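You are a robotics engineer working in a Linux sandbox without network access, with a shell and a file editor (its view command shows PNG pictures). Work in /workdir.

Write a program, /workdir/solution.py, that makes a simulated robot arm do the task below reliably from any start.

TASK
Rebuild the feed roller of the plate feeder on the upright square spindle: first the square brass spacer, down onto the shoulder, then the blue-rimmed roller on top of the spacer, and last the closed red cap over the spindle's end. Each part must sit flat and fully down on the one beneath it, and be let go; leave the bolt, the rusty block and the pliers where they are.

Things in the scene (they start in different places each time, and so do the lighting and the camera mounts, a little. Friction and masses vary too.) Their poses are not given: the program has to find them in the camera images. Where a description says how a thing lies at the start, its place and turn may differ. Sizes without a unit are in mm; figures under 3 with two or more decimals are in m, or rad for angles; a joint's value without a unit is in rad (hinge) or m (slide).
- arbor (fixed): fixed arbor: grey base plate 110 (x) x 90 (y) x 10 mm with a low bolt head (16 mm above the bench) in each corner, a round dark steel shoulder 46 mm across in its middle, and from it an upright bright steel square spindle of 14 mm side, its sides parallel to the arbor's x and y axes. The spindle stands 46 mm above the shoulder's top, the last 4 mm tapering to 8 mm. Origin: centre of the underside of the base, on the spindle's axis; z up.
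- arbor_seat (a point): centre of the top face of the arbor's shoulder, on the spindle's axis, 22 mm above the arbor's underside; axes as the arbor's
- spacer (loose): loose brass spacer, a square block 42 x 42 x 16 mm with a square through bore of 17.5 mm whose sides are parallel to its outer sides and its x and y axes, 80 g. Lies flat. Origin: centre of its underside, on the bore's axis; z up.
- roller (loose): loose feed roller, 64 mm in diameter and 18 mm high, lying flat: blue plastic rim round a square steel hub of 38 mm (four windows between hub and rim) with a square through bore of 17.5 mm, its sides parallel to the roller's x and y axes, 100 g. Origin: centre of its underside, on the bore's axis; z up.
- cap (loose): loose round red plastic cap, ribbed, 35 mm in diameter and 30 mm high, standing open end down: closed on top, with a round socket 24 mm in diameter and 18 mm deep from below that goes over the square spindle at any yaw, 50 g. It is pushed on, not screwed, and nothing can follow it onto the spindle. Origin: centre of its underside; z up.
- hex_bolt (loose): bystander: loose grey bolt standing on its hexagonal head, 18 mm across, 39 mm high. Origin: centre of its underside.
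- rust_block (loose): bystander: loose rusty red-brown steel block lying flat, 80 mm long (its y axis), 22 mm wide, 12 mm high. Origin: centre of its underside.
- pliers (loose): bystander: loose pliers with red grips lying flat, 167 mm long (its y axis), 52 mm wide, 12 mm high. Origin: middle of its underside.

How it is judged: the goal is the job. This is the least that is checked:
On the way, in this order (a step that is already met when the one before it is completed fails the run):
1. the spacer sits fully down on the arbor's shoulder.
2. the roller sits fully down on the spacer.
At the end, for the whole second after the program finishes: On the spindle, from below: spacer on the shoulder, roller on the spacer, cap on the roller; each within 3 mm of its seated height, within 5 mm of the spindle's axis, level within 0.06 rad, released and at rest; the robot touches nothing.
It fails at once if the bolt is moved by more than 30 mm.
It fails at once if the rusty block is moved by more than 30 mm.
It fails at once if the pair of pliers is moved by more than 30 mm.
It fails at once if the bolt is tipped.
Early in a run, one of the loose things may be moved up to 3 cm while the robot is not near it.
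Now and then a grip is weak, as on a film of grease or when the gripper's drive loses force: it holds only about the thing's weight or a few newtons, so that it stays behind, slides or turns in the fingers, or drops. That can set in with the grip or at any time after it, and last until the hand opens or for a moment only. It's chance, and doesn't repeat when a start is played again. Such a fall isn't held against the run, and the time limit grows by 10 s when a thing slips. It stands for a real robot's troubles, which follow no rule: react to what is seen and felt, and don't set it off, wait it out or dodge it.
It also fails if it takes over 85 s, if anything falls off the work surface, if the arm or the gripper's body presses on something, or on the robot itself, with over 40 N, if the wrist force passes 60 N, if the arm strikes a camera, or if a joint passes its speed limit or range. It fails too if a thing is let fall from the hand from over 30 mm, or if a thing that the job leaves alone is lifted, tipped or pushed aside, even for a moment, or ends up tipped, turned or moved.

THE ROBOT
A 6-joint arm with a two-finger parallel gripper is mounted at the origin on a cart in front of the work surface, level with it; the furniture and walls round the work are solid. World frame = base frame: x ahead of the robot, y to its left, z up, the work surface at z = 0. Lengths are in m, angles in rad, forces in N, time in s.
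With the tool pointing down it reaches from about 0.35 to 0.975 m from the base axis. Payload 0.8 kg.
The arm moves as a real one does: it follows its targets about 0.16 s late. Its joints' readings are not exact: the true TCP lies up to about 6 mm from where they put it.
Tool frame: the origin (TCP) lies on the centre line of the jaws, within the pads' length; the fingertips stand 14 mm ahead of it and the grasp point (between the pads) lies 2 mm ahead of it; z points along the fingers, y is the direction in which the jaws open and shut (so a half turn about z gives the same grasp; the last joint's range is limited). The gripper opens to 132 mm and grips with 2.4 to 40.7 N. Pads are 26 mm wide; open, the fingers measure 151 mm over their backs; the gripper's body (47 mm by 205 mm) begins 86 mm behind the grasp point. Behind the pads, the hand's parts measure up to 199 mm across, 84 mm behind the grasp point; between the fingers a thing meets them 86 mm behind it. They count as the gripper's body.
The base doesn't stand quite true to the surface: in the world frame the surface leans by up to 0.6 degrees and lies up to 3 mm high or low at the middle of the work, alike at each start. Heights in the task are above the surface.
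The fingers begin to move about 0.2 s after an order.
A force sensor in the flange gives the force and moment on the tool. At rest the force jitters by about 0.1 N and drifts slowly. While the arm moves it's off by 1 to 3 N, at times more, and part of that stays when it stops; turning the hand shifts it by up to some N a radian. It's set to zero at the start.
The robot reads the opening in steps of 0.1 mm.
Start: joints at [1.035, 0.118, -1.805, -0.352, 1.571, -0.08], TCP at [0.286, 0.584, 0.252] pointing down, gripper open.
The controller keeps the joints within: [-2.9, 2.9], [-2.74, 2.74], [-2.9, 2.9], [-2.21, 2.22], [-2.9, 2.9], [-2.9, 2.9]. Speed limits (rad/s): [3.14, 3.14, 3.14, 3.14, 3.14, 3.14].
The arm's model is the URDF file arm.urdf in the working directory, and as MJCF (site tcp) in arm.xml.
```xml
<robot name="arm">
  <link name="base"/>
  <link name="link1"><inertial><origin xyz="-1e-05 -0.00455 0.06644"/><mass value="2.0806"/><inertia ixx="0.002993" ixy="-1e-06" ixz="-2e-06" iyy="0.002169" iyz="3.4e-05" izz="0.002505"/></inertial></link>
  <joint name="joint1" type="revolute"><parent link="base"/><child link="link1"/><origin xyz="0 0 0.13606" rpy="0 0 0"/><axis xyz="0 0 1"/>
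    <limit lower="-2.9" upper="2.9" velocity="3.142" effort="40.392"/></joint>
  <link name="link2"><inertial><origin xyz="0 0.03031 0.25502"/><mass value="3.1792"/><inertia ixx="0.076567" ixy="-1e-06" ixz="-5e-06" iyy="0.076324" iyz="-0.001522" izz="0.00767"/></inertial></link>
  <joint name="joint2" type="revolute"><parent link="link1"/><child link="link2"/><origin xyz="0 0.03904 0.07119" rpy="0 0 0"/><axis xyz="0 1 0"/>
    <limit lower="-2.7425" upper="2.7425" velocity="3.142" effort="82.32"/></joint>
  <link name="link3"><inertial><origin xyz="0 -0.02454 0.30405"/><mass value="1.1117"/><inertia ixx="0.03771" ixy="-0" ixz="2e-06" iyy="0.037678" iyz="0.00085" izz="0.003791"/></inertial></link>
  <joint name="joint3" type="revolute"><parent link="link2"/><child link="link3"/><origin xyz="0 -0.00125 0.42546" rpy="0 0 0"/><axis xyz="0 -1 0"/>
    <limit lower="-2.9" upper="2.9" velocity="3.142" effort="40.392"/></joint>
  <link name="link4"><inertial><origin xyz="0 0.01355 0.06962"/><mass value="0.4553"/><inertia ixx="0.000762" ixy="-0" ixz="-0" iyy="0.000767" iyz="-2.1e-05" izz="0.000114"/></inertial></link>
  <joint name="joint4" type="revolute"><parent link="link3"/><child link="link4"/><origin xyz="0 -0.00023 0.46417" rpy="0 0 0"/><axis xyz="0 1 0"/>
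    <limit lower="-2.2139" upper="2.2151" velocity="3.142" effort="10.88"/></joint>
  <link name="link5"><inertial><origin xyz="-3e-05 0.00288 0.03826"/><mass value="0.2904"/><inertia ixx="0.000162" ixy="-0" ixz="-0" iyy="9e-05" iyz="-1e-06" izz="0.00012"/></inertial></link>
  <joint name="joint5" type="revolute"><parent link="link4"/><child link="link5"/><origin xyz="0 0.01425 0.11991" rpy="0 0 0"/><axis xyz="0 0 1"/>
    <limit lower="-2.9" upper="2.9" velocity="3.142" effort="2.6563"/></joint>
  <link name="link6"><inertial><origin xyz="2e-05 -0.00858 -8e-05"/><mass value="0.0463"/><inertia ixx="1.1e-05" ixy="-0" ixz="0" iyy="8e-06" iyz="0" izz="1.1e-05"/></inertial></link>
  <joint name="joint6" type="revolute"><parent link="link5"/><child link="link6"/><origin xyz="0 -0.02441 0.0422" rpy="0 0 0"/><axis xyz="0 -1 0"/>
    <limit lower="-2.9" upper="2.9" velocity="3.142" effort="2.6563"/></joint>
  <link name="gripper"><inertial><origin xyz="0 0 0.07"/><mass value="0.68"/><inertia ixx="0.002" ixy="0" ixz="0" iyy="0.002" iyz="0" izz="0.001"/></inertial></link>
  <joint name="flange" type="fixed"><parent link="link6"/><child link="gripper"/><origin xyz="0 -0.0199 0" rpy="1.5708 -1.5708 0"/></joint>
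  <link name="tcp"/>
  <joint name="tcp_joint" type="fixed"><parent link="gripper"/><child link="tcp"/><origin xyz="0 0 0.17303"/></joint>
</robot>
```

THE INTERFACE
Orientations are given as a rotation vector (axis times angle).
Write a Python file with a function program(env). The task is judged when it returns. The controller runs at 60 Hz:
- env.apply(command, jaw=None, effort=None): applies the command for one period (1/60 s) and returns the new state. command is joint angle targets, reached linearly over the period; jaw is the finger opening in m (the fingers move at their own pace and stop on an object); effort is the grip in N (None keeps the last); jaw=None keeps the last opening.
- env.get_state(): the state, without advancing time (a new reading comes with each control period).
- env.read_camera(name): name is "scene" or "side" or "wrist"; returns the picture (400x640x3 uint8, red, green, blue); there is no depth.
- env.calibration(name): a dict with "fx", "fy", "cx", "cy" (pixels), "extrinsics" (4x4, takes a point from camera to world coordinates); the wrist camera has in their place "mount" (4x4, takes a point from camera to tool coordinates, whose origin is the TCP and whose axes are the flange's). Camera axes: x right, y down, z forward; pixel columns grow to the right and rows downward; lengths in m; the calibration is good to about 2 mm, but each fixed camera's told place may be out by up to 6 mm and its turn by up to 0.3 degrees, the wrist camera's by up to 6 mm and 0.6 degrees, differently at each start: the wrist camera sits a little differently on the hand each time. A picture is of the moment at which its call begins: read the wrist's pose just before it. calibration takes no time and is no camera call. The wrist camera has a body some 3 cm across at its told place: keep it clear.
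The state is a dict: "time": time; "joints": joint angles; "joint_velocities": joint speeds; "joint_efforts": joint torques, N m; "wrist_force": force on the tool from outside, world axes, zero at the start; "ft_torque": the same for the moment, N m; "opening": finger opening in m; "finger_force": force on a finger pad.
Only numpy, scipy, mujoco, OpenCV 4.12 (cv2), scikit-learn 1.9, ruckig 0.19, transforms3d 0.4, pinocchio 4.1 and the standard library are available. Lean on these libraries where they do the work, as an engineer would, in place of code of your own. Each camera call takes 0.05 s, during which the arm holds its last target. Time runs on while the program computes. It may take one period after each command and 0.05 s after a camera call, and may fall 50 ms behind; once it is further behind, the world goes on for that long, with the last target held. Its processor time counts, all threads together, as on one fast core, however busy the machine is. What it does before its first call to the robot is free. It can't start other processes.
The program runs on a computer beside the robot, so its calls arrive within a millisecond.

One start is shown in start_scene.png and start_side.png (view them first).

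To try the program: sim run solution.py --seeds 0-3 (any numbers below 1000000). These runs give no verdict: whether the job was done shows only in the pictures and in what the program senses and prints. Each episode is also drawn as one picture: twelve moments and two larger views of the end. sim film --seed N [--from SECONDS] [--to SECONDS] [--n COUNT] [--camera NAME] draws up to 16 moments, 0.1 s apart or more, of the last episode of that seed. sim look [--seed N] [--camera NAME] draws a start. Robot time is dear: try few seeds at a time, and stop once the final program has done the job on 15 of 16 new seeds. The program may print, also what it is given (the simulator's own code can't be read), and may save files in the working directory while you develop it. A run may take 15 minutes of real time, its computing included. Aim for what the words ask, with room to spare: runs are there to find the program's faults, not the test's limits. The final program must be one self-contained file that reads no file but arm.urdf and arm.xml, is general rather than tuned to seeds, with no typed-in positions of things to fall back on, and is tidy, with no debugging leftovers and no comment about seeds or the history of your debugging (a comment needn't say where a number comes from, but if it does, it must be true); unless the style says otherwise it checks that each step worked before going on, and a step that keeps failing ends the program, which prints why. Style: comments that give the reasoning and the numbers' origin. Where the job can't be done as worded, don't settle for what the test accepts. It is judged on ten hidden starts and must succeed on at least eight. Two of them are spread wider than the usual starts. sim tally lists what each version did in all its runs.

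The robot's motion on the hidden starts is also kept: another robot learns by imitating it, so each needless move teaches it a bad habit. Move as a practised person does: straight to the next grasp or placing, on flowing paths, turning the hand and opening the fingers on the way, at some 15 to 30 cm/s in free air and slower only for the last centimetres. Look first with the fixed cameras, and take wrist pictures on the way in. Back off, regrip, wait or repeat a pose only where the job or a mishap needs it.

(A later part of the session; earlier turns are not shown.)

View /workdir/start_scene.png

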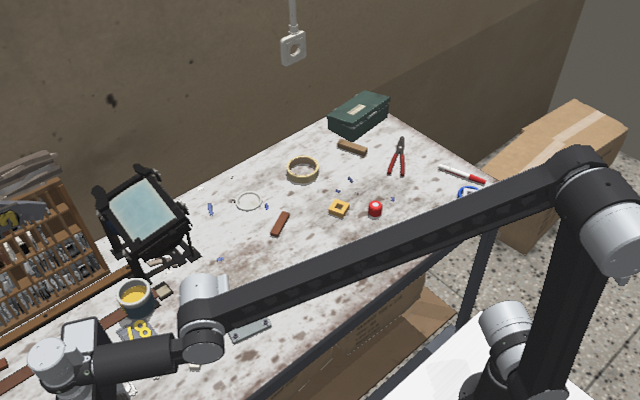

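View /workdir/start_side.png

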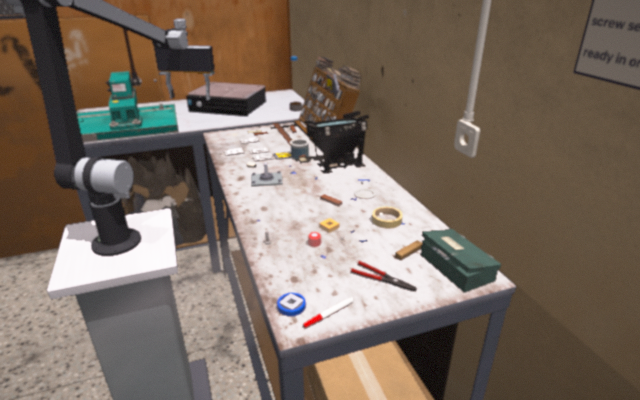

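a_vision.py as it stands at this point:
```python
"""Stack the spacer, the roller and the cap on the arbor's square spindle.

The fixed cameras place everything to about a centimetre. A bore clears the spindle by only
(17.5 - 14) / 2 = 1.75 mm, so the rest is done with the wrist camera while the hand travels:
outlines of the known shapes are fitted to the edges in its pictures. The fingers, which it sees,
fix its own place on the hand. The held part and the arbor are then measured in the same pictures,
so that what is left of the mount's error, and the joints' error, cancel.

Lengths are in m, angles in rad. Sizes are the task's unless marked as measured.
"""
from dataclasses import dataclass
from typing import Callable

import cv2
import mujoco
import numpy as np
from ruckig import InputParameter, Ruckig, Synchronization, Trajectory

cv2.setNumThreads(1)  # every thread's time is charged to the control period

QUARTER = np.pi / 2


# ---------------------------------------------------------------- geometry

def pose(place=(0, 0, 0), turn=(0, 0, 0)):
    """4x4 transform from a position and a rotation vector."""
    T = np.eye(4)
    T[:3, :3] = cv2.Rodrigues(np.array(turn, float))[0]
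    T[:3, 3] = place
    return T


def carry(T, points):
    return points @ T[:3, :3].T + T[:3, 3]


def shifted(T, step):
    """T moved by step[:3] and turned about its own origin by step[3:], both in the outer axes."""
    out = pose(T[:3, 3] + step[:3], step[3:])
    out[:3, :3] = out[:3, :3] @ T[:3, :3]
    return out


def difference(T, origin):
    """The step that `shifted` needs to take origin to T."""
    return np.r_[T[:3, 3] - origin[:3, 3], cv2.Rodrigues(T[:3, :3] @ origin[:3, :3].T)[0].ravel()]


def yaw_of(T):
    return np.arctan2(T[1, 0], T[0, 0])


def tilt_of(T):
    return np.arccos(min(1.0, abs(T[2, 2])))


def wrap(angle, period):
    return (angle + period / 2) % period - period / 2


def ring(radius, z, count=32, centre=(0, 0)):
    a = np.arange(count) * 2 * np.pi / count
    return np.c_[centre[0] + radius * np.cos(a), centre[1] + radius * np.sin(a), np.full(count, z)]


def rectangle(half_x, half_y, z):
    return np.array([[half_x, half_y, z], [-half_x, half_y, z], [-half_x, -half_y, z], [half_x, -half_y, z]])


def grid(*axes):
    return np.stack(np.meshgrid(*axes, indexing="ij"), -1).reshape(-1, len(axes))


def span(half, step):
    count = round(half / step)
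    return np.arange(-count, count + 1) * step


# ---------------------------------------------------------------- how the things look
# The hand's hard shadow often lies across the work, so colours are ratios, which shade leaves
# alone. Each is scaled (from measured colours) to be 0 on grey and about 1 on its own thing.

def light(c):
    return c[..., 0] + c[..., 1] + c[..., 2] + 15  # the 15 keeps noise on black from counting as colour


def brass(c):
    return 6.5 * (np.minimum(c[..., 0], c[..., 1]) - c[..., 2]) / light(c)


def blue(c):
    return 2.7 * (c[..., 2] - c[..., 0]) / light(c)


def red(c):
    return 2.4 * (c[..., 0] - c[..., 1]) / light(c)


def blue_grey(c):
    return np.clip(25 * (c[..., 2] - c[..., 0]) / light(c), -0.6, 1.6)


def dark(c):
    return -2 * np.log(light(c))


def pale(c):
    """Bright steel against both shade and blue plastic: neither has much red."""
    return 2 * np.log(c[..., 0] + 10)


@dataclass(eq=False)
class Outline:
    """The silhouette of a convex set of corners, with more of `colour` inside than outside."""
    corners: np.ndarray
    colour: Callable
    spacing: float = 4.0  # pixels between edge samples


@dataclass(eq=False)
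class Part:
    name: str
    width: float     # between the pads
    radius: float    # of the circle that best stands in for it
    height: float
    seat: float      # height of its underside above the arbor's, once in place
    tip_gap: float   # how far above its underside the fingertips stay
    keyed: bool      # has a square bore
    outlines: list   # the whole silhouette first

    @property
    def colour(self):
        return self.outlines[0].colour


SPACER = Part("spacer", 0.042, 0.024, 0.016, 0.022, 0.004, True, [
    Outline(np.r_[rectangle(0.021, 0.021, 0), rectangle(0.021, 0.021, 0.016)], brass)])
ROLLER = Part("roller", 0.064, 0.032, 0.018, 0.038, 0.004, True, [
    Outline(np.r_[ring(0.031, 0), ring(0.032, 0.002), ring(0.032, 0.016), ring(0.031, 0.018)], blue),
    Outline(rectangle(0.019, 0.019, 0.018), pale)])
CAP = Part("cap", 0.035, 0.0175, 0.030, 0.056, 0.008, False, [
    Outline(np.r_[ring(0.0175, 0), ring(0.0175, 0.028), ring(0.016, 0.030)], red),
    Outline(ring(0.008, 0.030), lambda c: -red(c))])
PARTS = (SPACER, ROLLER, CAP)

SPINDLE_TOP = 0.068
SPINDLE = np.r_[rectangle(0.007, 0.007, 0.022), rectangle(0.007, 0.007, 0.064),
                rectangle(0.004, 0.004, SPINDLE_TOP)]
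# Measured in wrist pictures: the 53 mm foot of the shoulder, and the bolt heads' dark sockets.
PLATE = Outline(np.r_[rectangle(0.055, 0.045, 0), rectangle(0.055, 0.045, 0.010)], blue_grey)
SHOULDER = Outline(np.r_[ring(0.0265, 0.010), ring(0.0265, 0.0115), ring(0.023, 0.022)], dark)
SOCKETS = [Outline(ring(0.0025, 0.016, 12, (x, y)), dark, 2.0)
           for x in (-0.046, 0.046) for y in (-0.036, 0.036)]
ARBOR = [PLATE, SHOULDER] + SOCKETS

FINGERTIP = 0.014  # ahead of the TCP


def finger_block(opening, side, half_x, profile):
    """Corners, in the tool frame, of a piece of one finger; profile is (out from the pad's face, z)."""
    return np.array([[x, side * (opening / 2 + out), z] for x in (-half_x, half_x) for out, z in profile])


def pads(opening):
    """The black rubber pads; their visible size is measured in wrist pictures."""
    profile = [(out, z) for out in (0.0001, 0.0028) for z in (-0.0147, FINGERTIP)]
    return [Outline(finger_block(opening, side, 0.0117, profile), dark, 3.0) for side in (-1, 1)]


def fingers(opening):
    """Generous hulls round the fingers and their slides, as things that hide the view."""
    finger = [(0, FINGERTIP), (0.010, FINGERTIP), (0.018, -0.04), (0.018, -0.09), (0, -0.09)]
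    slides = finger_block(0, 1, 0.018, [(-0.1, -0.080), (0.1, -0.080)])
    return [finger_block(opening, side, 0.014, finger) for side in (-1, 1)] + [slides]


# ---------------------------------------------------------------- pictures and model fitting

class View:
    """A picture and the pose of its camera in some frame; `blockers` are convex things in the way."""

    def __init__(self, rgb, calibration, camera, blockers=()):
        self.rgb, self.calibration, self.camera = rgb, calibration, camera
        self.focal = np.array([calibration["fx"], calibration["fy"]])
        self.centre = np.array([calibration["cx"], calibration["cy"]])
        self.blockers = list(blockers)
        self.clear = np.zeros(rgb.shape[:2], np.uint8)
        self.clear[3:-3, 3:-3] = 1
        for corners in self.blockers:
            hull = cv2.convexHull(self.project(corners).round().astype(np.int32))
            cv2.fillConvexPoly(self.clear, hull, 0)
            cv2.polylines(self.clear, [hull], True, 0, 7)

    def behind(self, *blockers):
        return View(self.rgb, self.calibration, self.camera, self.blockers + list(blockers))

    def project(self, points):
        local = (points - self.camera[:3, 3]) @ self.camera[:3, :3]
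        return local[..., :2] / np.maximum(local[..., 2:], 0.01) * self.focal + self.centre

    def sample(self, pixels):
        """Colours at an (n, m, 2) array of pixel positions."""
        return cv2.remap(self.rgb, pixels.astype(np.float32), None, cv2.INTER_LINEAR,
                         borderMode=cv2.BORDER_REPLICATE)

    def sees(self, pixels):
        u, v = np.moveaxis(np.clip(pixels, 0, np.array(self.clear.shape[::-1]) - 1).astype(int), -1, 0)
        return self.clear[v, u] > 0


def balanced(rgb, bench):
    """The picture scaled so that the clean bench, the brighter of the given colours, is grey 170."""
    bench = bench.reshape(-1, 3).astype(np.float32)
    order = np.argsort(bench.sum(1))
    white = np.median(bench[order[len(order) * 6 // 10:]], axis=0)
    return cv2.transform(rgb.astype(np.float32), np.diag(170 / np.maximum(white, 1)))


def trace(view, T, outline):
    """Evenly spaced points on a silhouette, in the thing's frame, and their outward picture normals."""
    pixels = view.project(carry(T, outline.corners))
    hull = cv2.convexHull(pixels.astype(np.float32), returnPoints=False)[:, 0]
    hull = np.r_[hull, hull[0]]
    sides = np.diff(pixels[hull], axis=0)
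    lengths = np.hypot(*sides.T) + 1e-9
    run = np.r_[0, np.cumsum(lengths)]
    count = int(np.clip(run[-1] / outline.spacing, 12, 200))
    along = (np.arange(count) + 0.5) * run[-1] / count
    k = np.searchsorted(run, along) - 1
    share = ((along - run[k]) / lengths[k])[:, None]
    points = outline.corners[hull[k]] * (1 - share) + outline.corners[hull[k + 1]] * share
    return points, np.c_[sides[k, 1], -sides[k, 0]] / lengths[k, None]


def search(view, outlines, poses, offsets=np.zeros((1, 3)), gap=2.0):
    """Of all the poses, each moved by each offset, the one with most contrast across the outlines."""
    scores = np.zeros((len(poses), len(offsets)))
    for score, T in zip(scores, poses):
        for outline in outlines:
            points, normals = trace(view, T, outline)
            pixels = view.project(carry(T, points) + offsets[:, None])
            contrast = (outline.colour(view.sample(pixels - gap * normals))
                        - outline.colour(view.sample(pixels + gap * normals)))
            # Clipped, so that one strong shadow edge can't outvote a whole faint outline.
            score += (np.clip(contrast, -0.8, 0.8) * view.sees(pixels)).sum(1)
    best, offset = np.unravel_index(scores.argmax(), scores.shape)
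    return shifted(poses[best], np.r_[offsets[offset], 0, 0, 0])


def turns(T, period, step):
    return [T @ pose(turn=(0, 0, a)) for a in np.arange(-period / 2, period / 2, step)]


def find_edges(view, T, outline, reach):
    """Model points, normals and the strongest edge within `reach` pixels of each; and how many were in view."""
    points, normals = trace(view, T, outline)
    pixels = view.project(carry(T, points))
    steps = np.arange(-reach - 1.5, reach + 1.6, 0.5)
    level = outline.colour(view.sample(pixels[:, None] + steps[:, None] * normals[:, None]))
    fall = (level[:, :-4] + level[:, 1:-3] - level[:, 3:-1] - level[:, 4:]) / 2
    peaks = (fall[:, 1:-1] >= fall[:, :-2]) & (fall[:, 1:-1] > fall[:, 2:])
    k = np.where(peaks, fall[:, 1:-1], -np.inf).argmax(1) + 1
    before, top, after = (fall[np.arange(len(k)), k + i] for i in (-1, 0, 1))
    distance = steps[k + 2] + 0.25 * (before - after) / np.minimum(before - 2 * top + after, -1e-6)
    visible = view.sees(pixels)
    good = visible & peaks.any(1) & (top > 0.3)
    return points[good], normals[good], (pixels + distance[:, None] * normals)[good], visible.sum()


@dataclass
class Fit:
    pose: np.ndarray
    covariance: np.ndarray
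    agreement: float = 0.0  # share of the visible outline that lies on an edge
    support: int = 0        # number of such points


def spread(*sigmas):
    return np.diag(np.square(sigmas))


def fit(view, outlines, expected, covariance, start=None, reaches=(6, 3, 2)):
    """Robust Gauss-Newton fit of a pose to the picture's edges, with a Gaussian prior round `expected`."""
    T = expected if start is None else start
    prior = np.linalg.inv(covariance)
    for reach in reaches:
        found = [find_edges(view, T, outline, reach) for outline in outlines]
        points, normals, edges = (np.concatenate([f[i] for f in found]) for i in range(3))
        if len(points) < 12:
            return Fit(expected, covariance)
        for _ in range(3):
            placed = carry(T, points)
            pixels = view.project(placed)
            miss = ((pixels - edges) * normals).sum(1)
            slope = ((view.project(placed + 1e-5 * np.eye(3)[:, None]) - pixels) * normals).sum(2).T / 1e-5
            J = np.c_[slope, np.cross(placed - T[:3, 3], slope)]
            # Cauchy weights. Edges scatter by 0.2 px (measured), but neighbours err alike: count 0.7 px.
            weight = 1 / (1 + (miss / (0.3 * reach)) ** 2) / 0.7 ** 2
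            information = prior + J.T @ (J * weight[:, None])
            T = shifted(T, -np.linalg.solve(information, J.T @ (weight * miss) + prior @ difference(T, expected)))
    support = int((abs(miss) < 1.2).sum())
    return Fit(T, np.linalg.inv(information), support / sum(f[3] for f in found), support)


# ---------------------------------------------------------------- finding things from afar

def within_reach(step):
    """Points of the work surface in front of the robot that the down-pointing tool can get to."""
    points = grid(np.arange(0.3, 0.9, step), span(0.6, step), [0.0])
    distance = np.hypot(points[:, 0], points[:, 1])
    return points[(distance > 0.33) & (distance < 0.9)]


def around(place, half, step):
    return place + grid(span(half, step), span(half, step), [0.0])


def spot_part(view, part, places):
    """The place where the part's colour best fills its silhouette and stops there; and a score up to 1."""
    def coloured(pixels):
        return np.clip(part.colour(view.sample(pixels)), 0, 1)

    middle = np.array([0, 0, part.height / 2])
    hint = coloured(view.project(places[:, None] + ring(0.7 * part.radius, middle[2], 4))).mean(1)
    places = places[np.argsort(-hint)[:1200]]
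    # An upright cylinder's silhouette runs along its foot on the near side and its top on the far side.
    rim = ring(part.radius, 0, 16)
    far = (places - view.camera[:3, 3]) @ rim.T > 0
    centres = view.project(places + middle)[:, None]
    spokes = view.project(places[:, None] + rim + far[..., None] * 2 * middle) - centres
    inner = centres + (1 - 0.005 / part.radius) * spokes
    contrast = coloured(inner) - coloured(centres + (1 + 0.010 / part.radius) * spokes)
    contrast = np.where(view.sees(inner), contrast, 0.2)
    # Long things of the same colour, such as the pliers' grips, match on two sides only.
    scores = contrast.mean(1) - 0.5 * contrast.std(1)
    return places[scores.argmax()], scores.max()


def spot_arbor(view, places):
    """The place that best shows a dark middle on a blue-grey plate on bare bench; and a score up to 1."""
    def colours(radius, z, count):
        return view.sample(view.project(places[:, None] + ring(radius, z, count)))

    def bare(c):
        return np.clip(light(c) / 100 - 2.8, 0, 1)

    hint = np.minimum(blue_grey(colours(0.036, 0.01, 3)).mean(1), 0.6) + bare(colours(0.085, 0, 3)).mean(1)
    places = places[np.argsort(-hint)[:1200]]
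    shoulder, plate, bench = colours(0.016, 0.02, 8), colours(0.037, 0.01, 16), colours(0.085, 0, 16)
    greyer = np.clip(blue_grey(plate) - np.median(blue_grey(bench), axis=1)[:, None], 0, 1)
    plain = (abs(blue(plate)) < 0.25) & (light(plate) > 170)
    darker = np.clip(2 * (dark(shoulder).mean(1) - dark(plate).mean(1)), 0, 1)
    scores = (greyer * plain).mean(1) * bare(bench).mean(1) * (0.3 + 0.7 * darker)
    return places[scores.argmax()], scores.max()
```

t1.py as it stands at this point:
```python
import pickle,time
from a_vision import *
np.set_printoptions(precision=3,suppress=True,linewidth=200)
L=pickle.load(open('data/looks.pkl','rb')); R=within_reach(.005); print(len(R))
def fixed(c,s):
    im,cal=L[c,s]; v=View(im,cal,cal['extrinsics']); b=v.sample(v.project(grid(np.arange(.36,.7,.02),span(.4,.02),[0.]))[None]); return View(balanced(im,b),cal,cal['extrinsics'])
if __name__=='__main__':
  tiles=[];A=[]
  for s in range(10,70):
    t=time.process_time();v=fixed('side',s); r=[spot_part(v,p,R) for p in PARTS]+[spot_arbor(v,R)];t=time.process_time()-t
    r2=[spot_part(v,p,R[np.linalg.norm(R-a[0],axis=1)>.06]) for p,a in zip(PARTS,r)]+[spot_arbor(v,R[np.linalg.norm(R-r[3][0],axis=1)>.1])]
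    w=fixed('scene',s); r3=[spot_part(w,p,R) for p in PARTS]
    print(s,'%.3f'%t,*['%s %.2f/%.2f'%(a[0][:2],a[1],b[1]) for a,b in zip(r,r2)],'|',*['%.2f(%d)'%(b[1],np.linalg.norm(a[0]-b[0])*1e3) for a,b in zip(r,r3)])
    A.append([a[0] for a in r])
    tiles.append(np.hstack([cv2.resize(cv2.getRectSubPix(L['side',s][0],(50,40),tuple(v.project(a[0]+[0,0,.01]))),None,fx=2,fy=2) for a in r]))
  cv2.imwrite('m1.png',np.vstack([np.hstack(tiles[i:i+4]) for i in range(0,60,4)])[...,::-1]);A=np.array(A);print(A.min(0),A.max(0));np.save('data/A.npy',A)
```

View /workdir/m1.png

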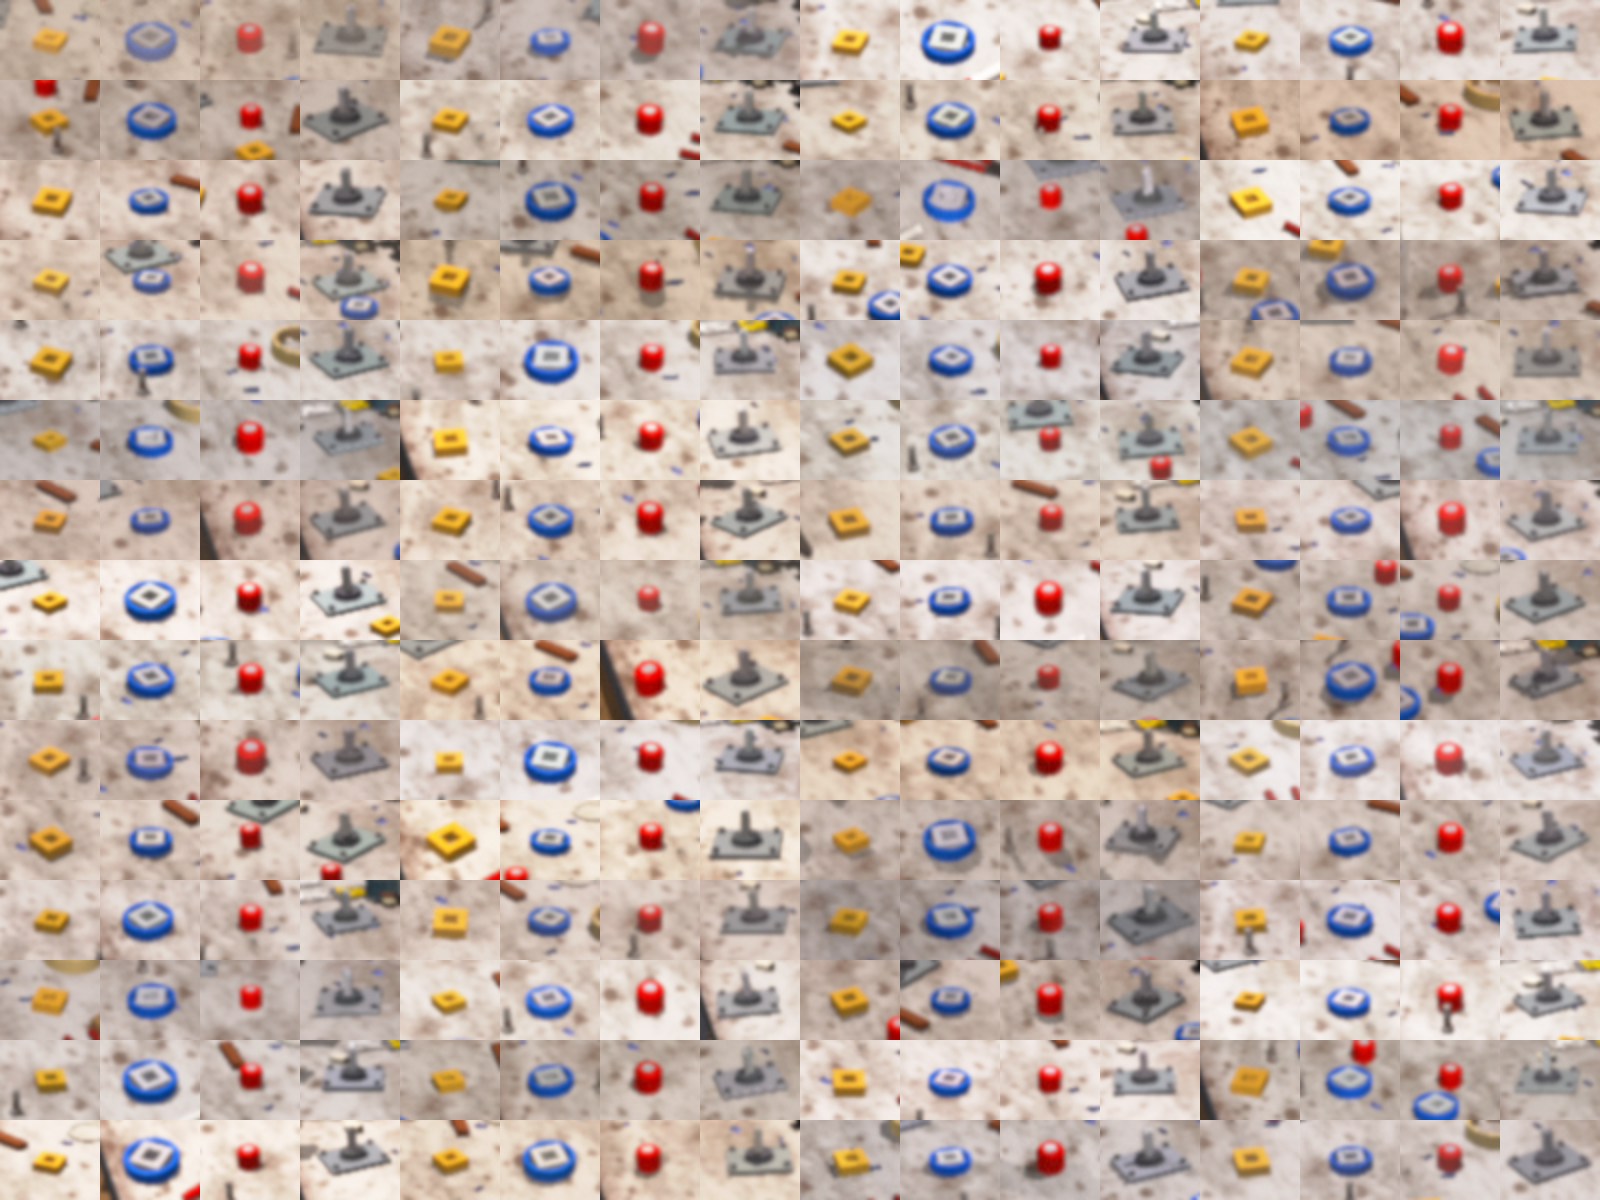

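```bash
cd /workdir; export OMP_NUM_THREADS=1 OPENBLAS_NUM_THREADS=1; python - <<'E'
s=open('a_vision.py').read()
s=s.replace('''    def bare(c):
        return np.clip(light(c) / 100 - 2.8, 0, 1)

''','')
s=s.replace('''def pale(c):''','''def bare(c):
    """1 on the light bench, stains and all (its clean paint has a `light` of 525); 0 on dark things."""
    return np.clip(light(c) / 100 - 2.8, 0, 1)


def pale(c):''')
s=s.replace('''    contrast = coloured(inner) - coloured(centres + (1 + 0.010 / part.radius) * spokes)
    contrast = np.where(view.sees(inner), contrast, 0.2)
    # Long things of the same colour, such as the pliers' grips, match on two sides only.
    scores = contrast.mean(1) - 0.5 * contrast.std(1)
''','''    outer = centres + (1 + 0.010 / part.radius) * spokes
    contrast = np.where(view.sees(inner), coloured(inner) - coloured(outer), 0.1)
    # Long things of the same colour, such as the pliers' grips, match on two sides only, and
    # paint in a tin or on a sign has no bench round it.
    scores = (contrast.mean(1) - 0.5 * contrast.std(1)) * (0.5 + 0.5 * bare(view.sample(outer)).mean(1))
''')
s=s.replace('''    darker = np.clip(2 * (dark(shoulder).mean(1) - dark(plate).mean(1)), 0, 1)
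    scores = (greyer * plain).mean(1) * bare(bench).mean(1) * (0.3 + 0.7 * darker)
''','''    darker = np.clip(dark(shoulder) - np.median(dark(bench), axis=1)[:, None], 0, 1) * (abs(blue(shoulder)) < 0.3)
    scores = (greyer * plain).mean(1) * bare(bench).mean(1) * darker.mean(1)
''')
s+='''

def spot_bolt(view, places):
    """The place with the best thin, upright, colourless dark streak over it; and a score up to 1."""
    across = 0.010 * view.camera[:3, 0]
    shank = grid([0.0], [0.0], np.linspace(0.008, 0.034, 6))
    places = places[np.argsort(light(view.sample(view.project(places[:, None] + shank[3])))[:, 0])[:3000]]
    on, left, right = (view.sample(view.project(places[:, None] + shank + k * across)) for k in (0, -1, 1))
    streak = np.clip(dark(on) - np.maximum(dark(left), dark(right)), 0, 0.6) / 0.6
    scores = (streak * (abs(blue(on)) < 0.35)).mean(1)
    return places[scores.argmax()], scores.max()
'''
open('a_vision.py','w').write(s)
E
python t1.py | awk '{print}' | grep -oE '[0-9.]+/[0-9.]+' | paste - - - - | tr '/' ' ' | python -c "
import sys,numpy as np
a=np.loadtxt(sys.stdin);print(a.min(0),a.max(0),(a[:,::2]/a[:,1::2]).min(0))"
cat > t2.py <<'E'
from t1 import *
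A=np.load('data/A.npy');tiles=[];D=[]
for s,a in zip(range(10,70),A):
    v=fixed('side',s); P=around(np.array([.5,-.17,0]),.16,.002); b,sc=spot_bolt(v,P); b2,s2=spot_bolt(v,P[np.linalg.norm(P-b,axis=1)>.06])
    d=np.linalg.norm(a[:3]-b,axis=1);D.append(d); print(s,b,'%.2f %.2f'%(sc,s2),d)
    k=d.argmin(); P=around(a[k]+[0,0,.008],.1,.001).reshape(201,201,3)[::-1,::-1]
    im=v.sample(v.project(P)); m=(light(im)<300)|(im.max(2)-im.min(2)>.13*light(im)); im=np.clip(im,0,255).astype('u1');im[m&((np.indices(m.shape).sum(0))%4==0)]=(0,255,0)
    cv2.circle(im,(100-int((b-a[k])[1]*1e3),100-int((b-a[k])[0]*1e3)),9,(255,0,255));tiles.append(im)
print(np.sort(D,axis=0)[:5])
cv2.imwrite('m1.png',np.vstack([np.hstack(tiles[i:i+10]) for i in range(0,60,10)])[...,::-1])
E
python t2.py
```

View /workdir/m1.png

```text
[0.55 0.28 0.31 0.03 0.37 0.14 0.46 0.2 ] [0.96 0.55 0.78 0.11 0.76 0.42 1.   0.52] [1.4        5.25       1.44736842 1.3125    ]
25281
10 [ 0.472 -0.202  0.   ] 0.78 0.42 [0.21  0.095 0.066]
11 [ 0.47 -0.21  0.  ] 0.91 0.39 [0.079 0.303 0.093]
12 [ 0.486 -0.24   0.   ] 1.00 0.45 [0.126 0.17  0.185]
13 [ 0.5   -0.238  0.   ] 1.00 0.43 [0.299 0.125 0.087]
14 [ 0.514 -0.18   0.   ] 0.75 0.37 [0.081 0.09  0.178]
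15 [ 0.504 -0.228  0.   ] 1.00 0.44 [0.095 0.086 0.121]
16 [ 0.408 -0.208  0.   ] 1.00 0.62 [0.27  0.063 0.203]
17 [ 0.48  -0.226  0.   ] 1.00 0.68 [0.096 0.227 0.175]
18 [ 0.49  -0.166  0.   ] 1.00 0.63 [0.112 0.184 0.119]
19 [ 0.448 -0.236  0.   ] 1.00 0.64 [0.291 0.075 0.127]
20 [ 0.43  -0.202  0.   ] 0.69 0.63 [0.127 0.259 0.176]
21 [ 0.404 -0.184  0.   ] 1.00 0.62 [0.226 0.224 0.113]
22 [ 0.41  -0.206  0.   ] 1.00 0.51 [0.192 0.343 0.205]
23 [ 0.462 -0.204  0.   ] 1.00 0.61 [0.079 0.177 0.145]
24 [ 0.46 -0.2   0.  ] 1.00 0.54 [0.124 0.115 0.103]
25 [ 0.432 -0.232  0.   ] 0.98 0.43 [0.095 0.105 0.077]
26 [ 0.402 -0.214  0.   ] 1.00 0.63 [0.088 0.084 0.267]
27 [ 0.406 -0.186  0.   ] 1.00 0.62 [0.14  0.199 0.219]
28 [ 0.48 -0.19  0.  ] 1.00 0.62 [0.17  0.154 0.218]
29 [ 0.404 -0.144  0.   ] 0.99 0.54 [0.088 0.142 0.243]
30 [ 0.438 -0.204  0.   ] 0.82 0.59 [0.309 0.203 0.154]
31 [ 0.438 -0.16   0.   ] 1.00 0.57 [0.099 0.177 0.071]
32 [ 0.406 -0.24   0.   ] 1.00 0.57 [0.204 0.078 0.324]
33 [ 0.448 -0.19   0.   ] 0.90 0.41 [0.118 0.19  0.192]
34 [ 0.414 -0.216  0.   ] 1.00 0.57 [0.26  0.309 0.079]
35 [ 0.504 -0.136  0.   ] 1.00 0.65 [0.088 0.071 0.195]
36 [ 0.464 -0.17   0.   ] 1.00 0.57 [0.202 0.11  0.153]
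37 [ 0.466 -0.238  0.   ] 1.00 0.54 [0.158 0.258 0.09 ]
38 [ 0.426 -0.242  0.   ] 1.00 0.57 [0.283 0.109 0.074]
39 [ 0.46 -0.17  0.  ] 0.99 0.54 [0.176 0.146 0.171]
40 [ 0.472 -0.18   0.   ] 1.00 0.62 [0.109 0.135 0.193]
41 [ 0.452 -0.214  0.   ] 1.00 0.49 [0.061 0.145 0.242]
42 [ 0.448 -0.18   0.   ] 1.00 0.48 [0.111 0.123 0.047]
43 [ 0.478 -0.22   0.   ] 1.00 0.63 [0.11  0.175 0.21 ]
44 [ 0.476 -0.134  0.   ] 0.83 0.54 [0.099 0.101 0.172]
45 [ 0.462 -0.202  0.   ] 0.94 0.63 [0.074 0.085 0.089]
46 [ 0.468 -0.208  0.   ] 1.00 0.57 [0.062 0.13  0.187]
47 [ 0.434 -0.166  0.   ] 1.00 0.62 [0.155 0.205 0.229]
48 [ 0.444 -0.192  0.   ] 1.00 0.62 [0.294 0.159 0.158]
49 [ 0.486 -0.236  0.   ] 1.00 0.36 [0.149 0.142 0.115]
50 [ 0.424 -0.228  0.   ] 1.00 0.46 [0.134 0.203 0.294]
51 [ 0.458 -0.212  0.   ] 1.00 0.61 [0.206 0.242 0.106]
52 [ 0.45  -0.196  0.   ] 0.96 0.57 [0.169 0.143 0.056]
53 [ 0.428 -0.216  0.   ] 1.00 0.49 [0.231 0.185 0.123]
54 [ 0.5   -0.242  0.   ] 1.00 0.50 [0.159 0.125 0.136]
55 [ 0.46  -0.186  0.   ] 1.00 0.58 [0.141 0.214 0.084]
56 [ 0.398 -0.218  0.   ] 0.88 0.56 [0.126 0.205 0.086]
57 [ 0.396 -0.23   0.   ] 1.00 0.48 [0.077 0.223 0.14 ]
58 [ 0.504 -0.166  0.   ] 0.99 0.58 [0.186 0.086 0.161]
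59 [ 0.434 -0.248  0.   ] 1.00 0.52 [0.233 0.093 0.119]
60 [ 0.39  -0.174  0.   ] 1.00 0.52 [0.083 0.267 0.167]
61 [ 0.4   -0.276  0.   ] 1.00 0.60 [0.371 0.233 0.074]
62 [ 0.432 -0.18   0.   ] 1.00 0.61 [0.098 0.21  0.216]
63 [ 0.464 -0.196  0.   ] 0.79 0.65 [0.165 0.075 0.159]
64 [ 0.42  -0.188  0.   ] 1.00 0.47 [0.154 0.147 0.188]
65 [ 0.42  -0.214  0.   ] 1.00 0.60 [0.054 0.076 0.134]
66 [ 0.406 -0.19   0.   ] 1.00 0.62 [0.285 0.233 0.114]
67 [ 0.472 -0.238  0.   ] 1.00 0.61 [0.202 0.115 0.118]
68 [ 0.482 -0.184  0.   ] 1.00 0.62 [0.137 0.141 0.158]
69 [ 0.498 -0.21   0.   ] 1.00 0.58 [0.126 0.116 0.157]
[[0.054 0.063 0.047]
 [0.061 0.071 0.056]
 [0.062 0.075 0.066]
 [0.074 0.075 0.071]
 [0.077 0.076 0.074]]
```

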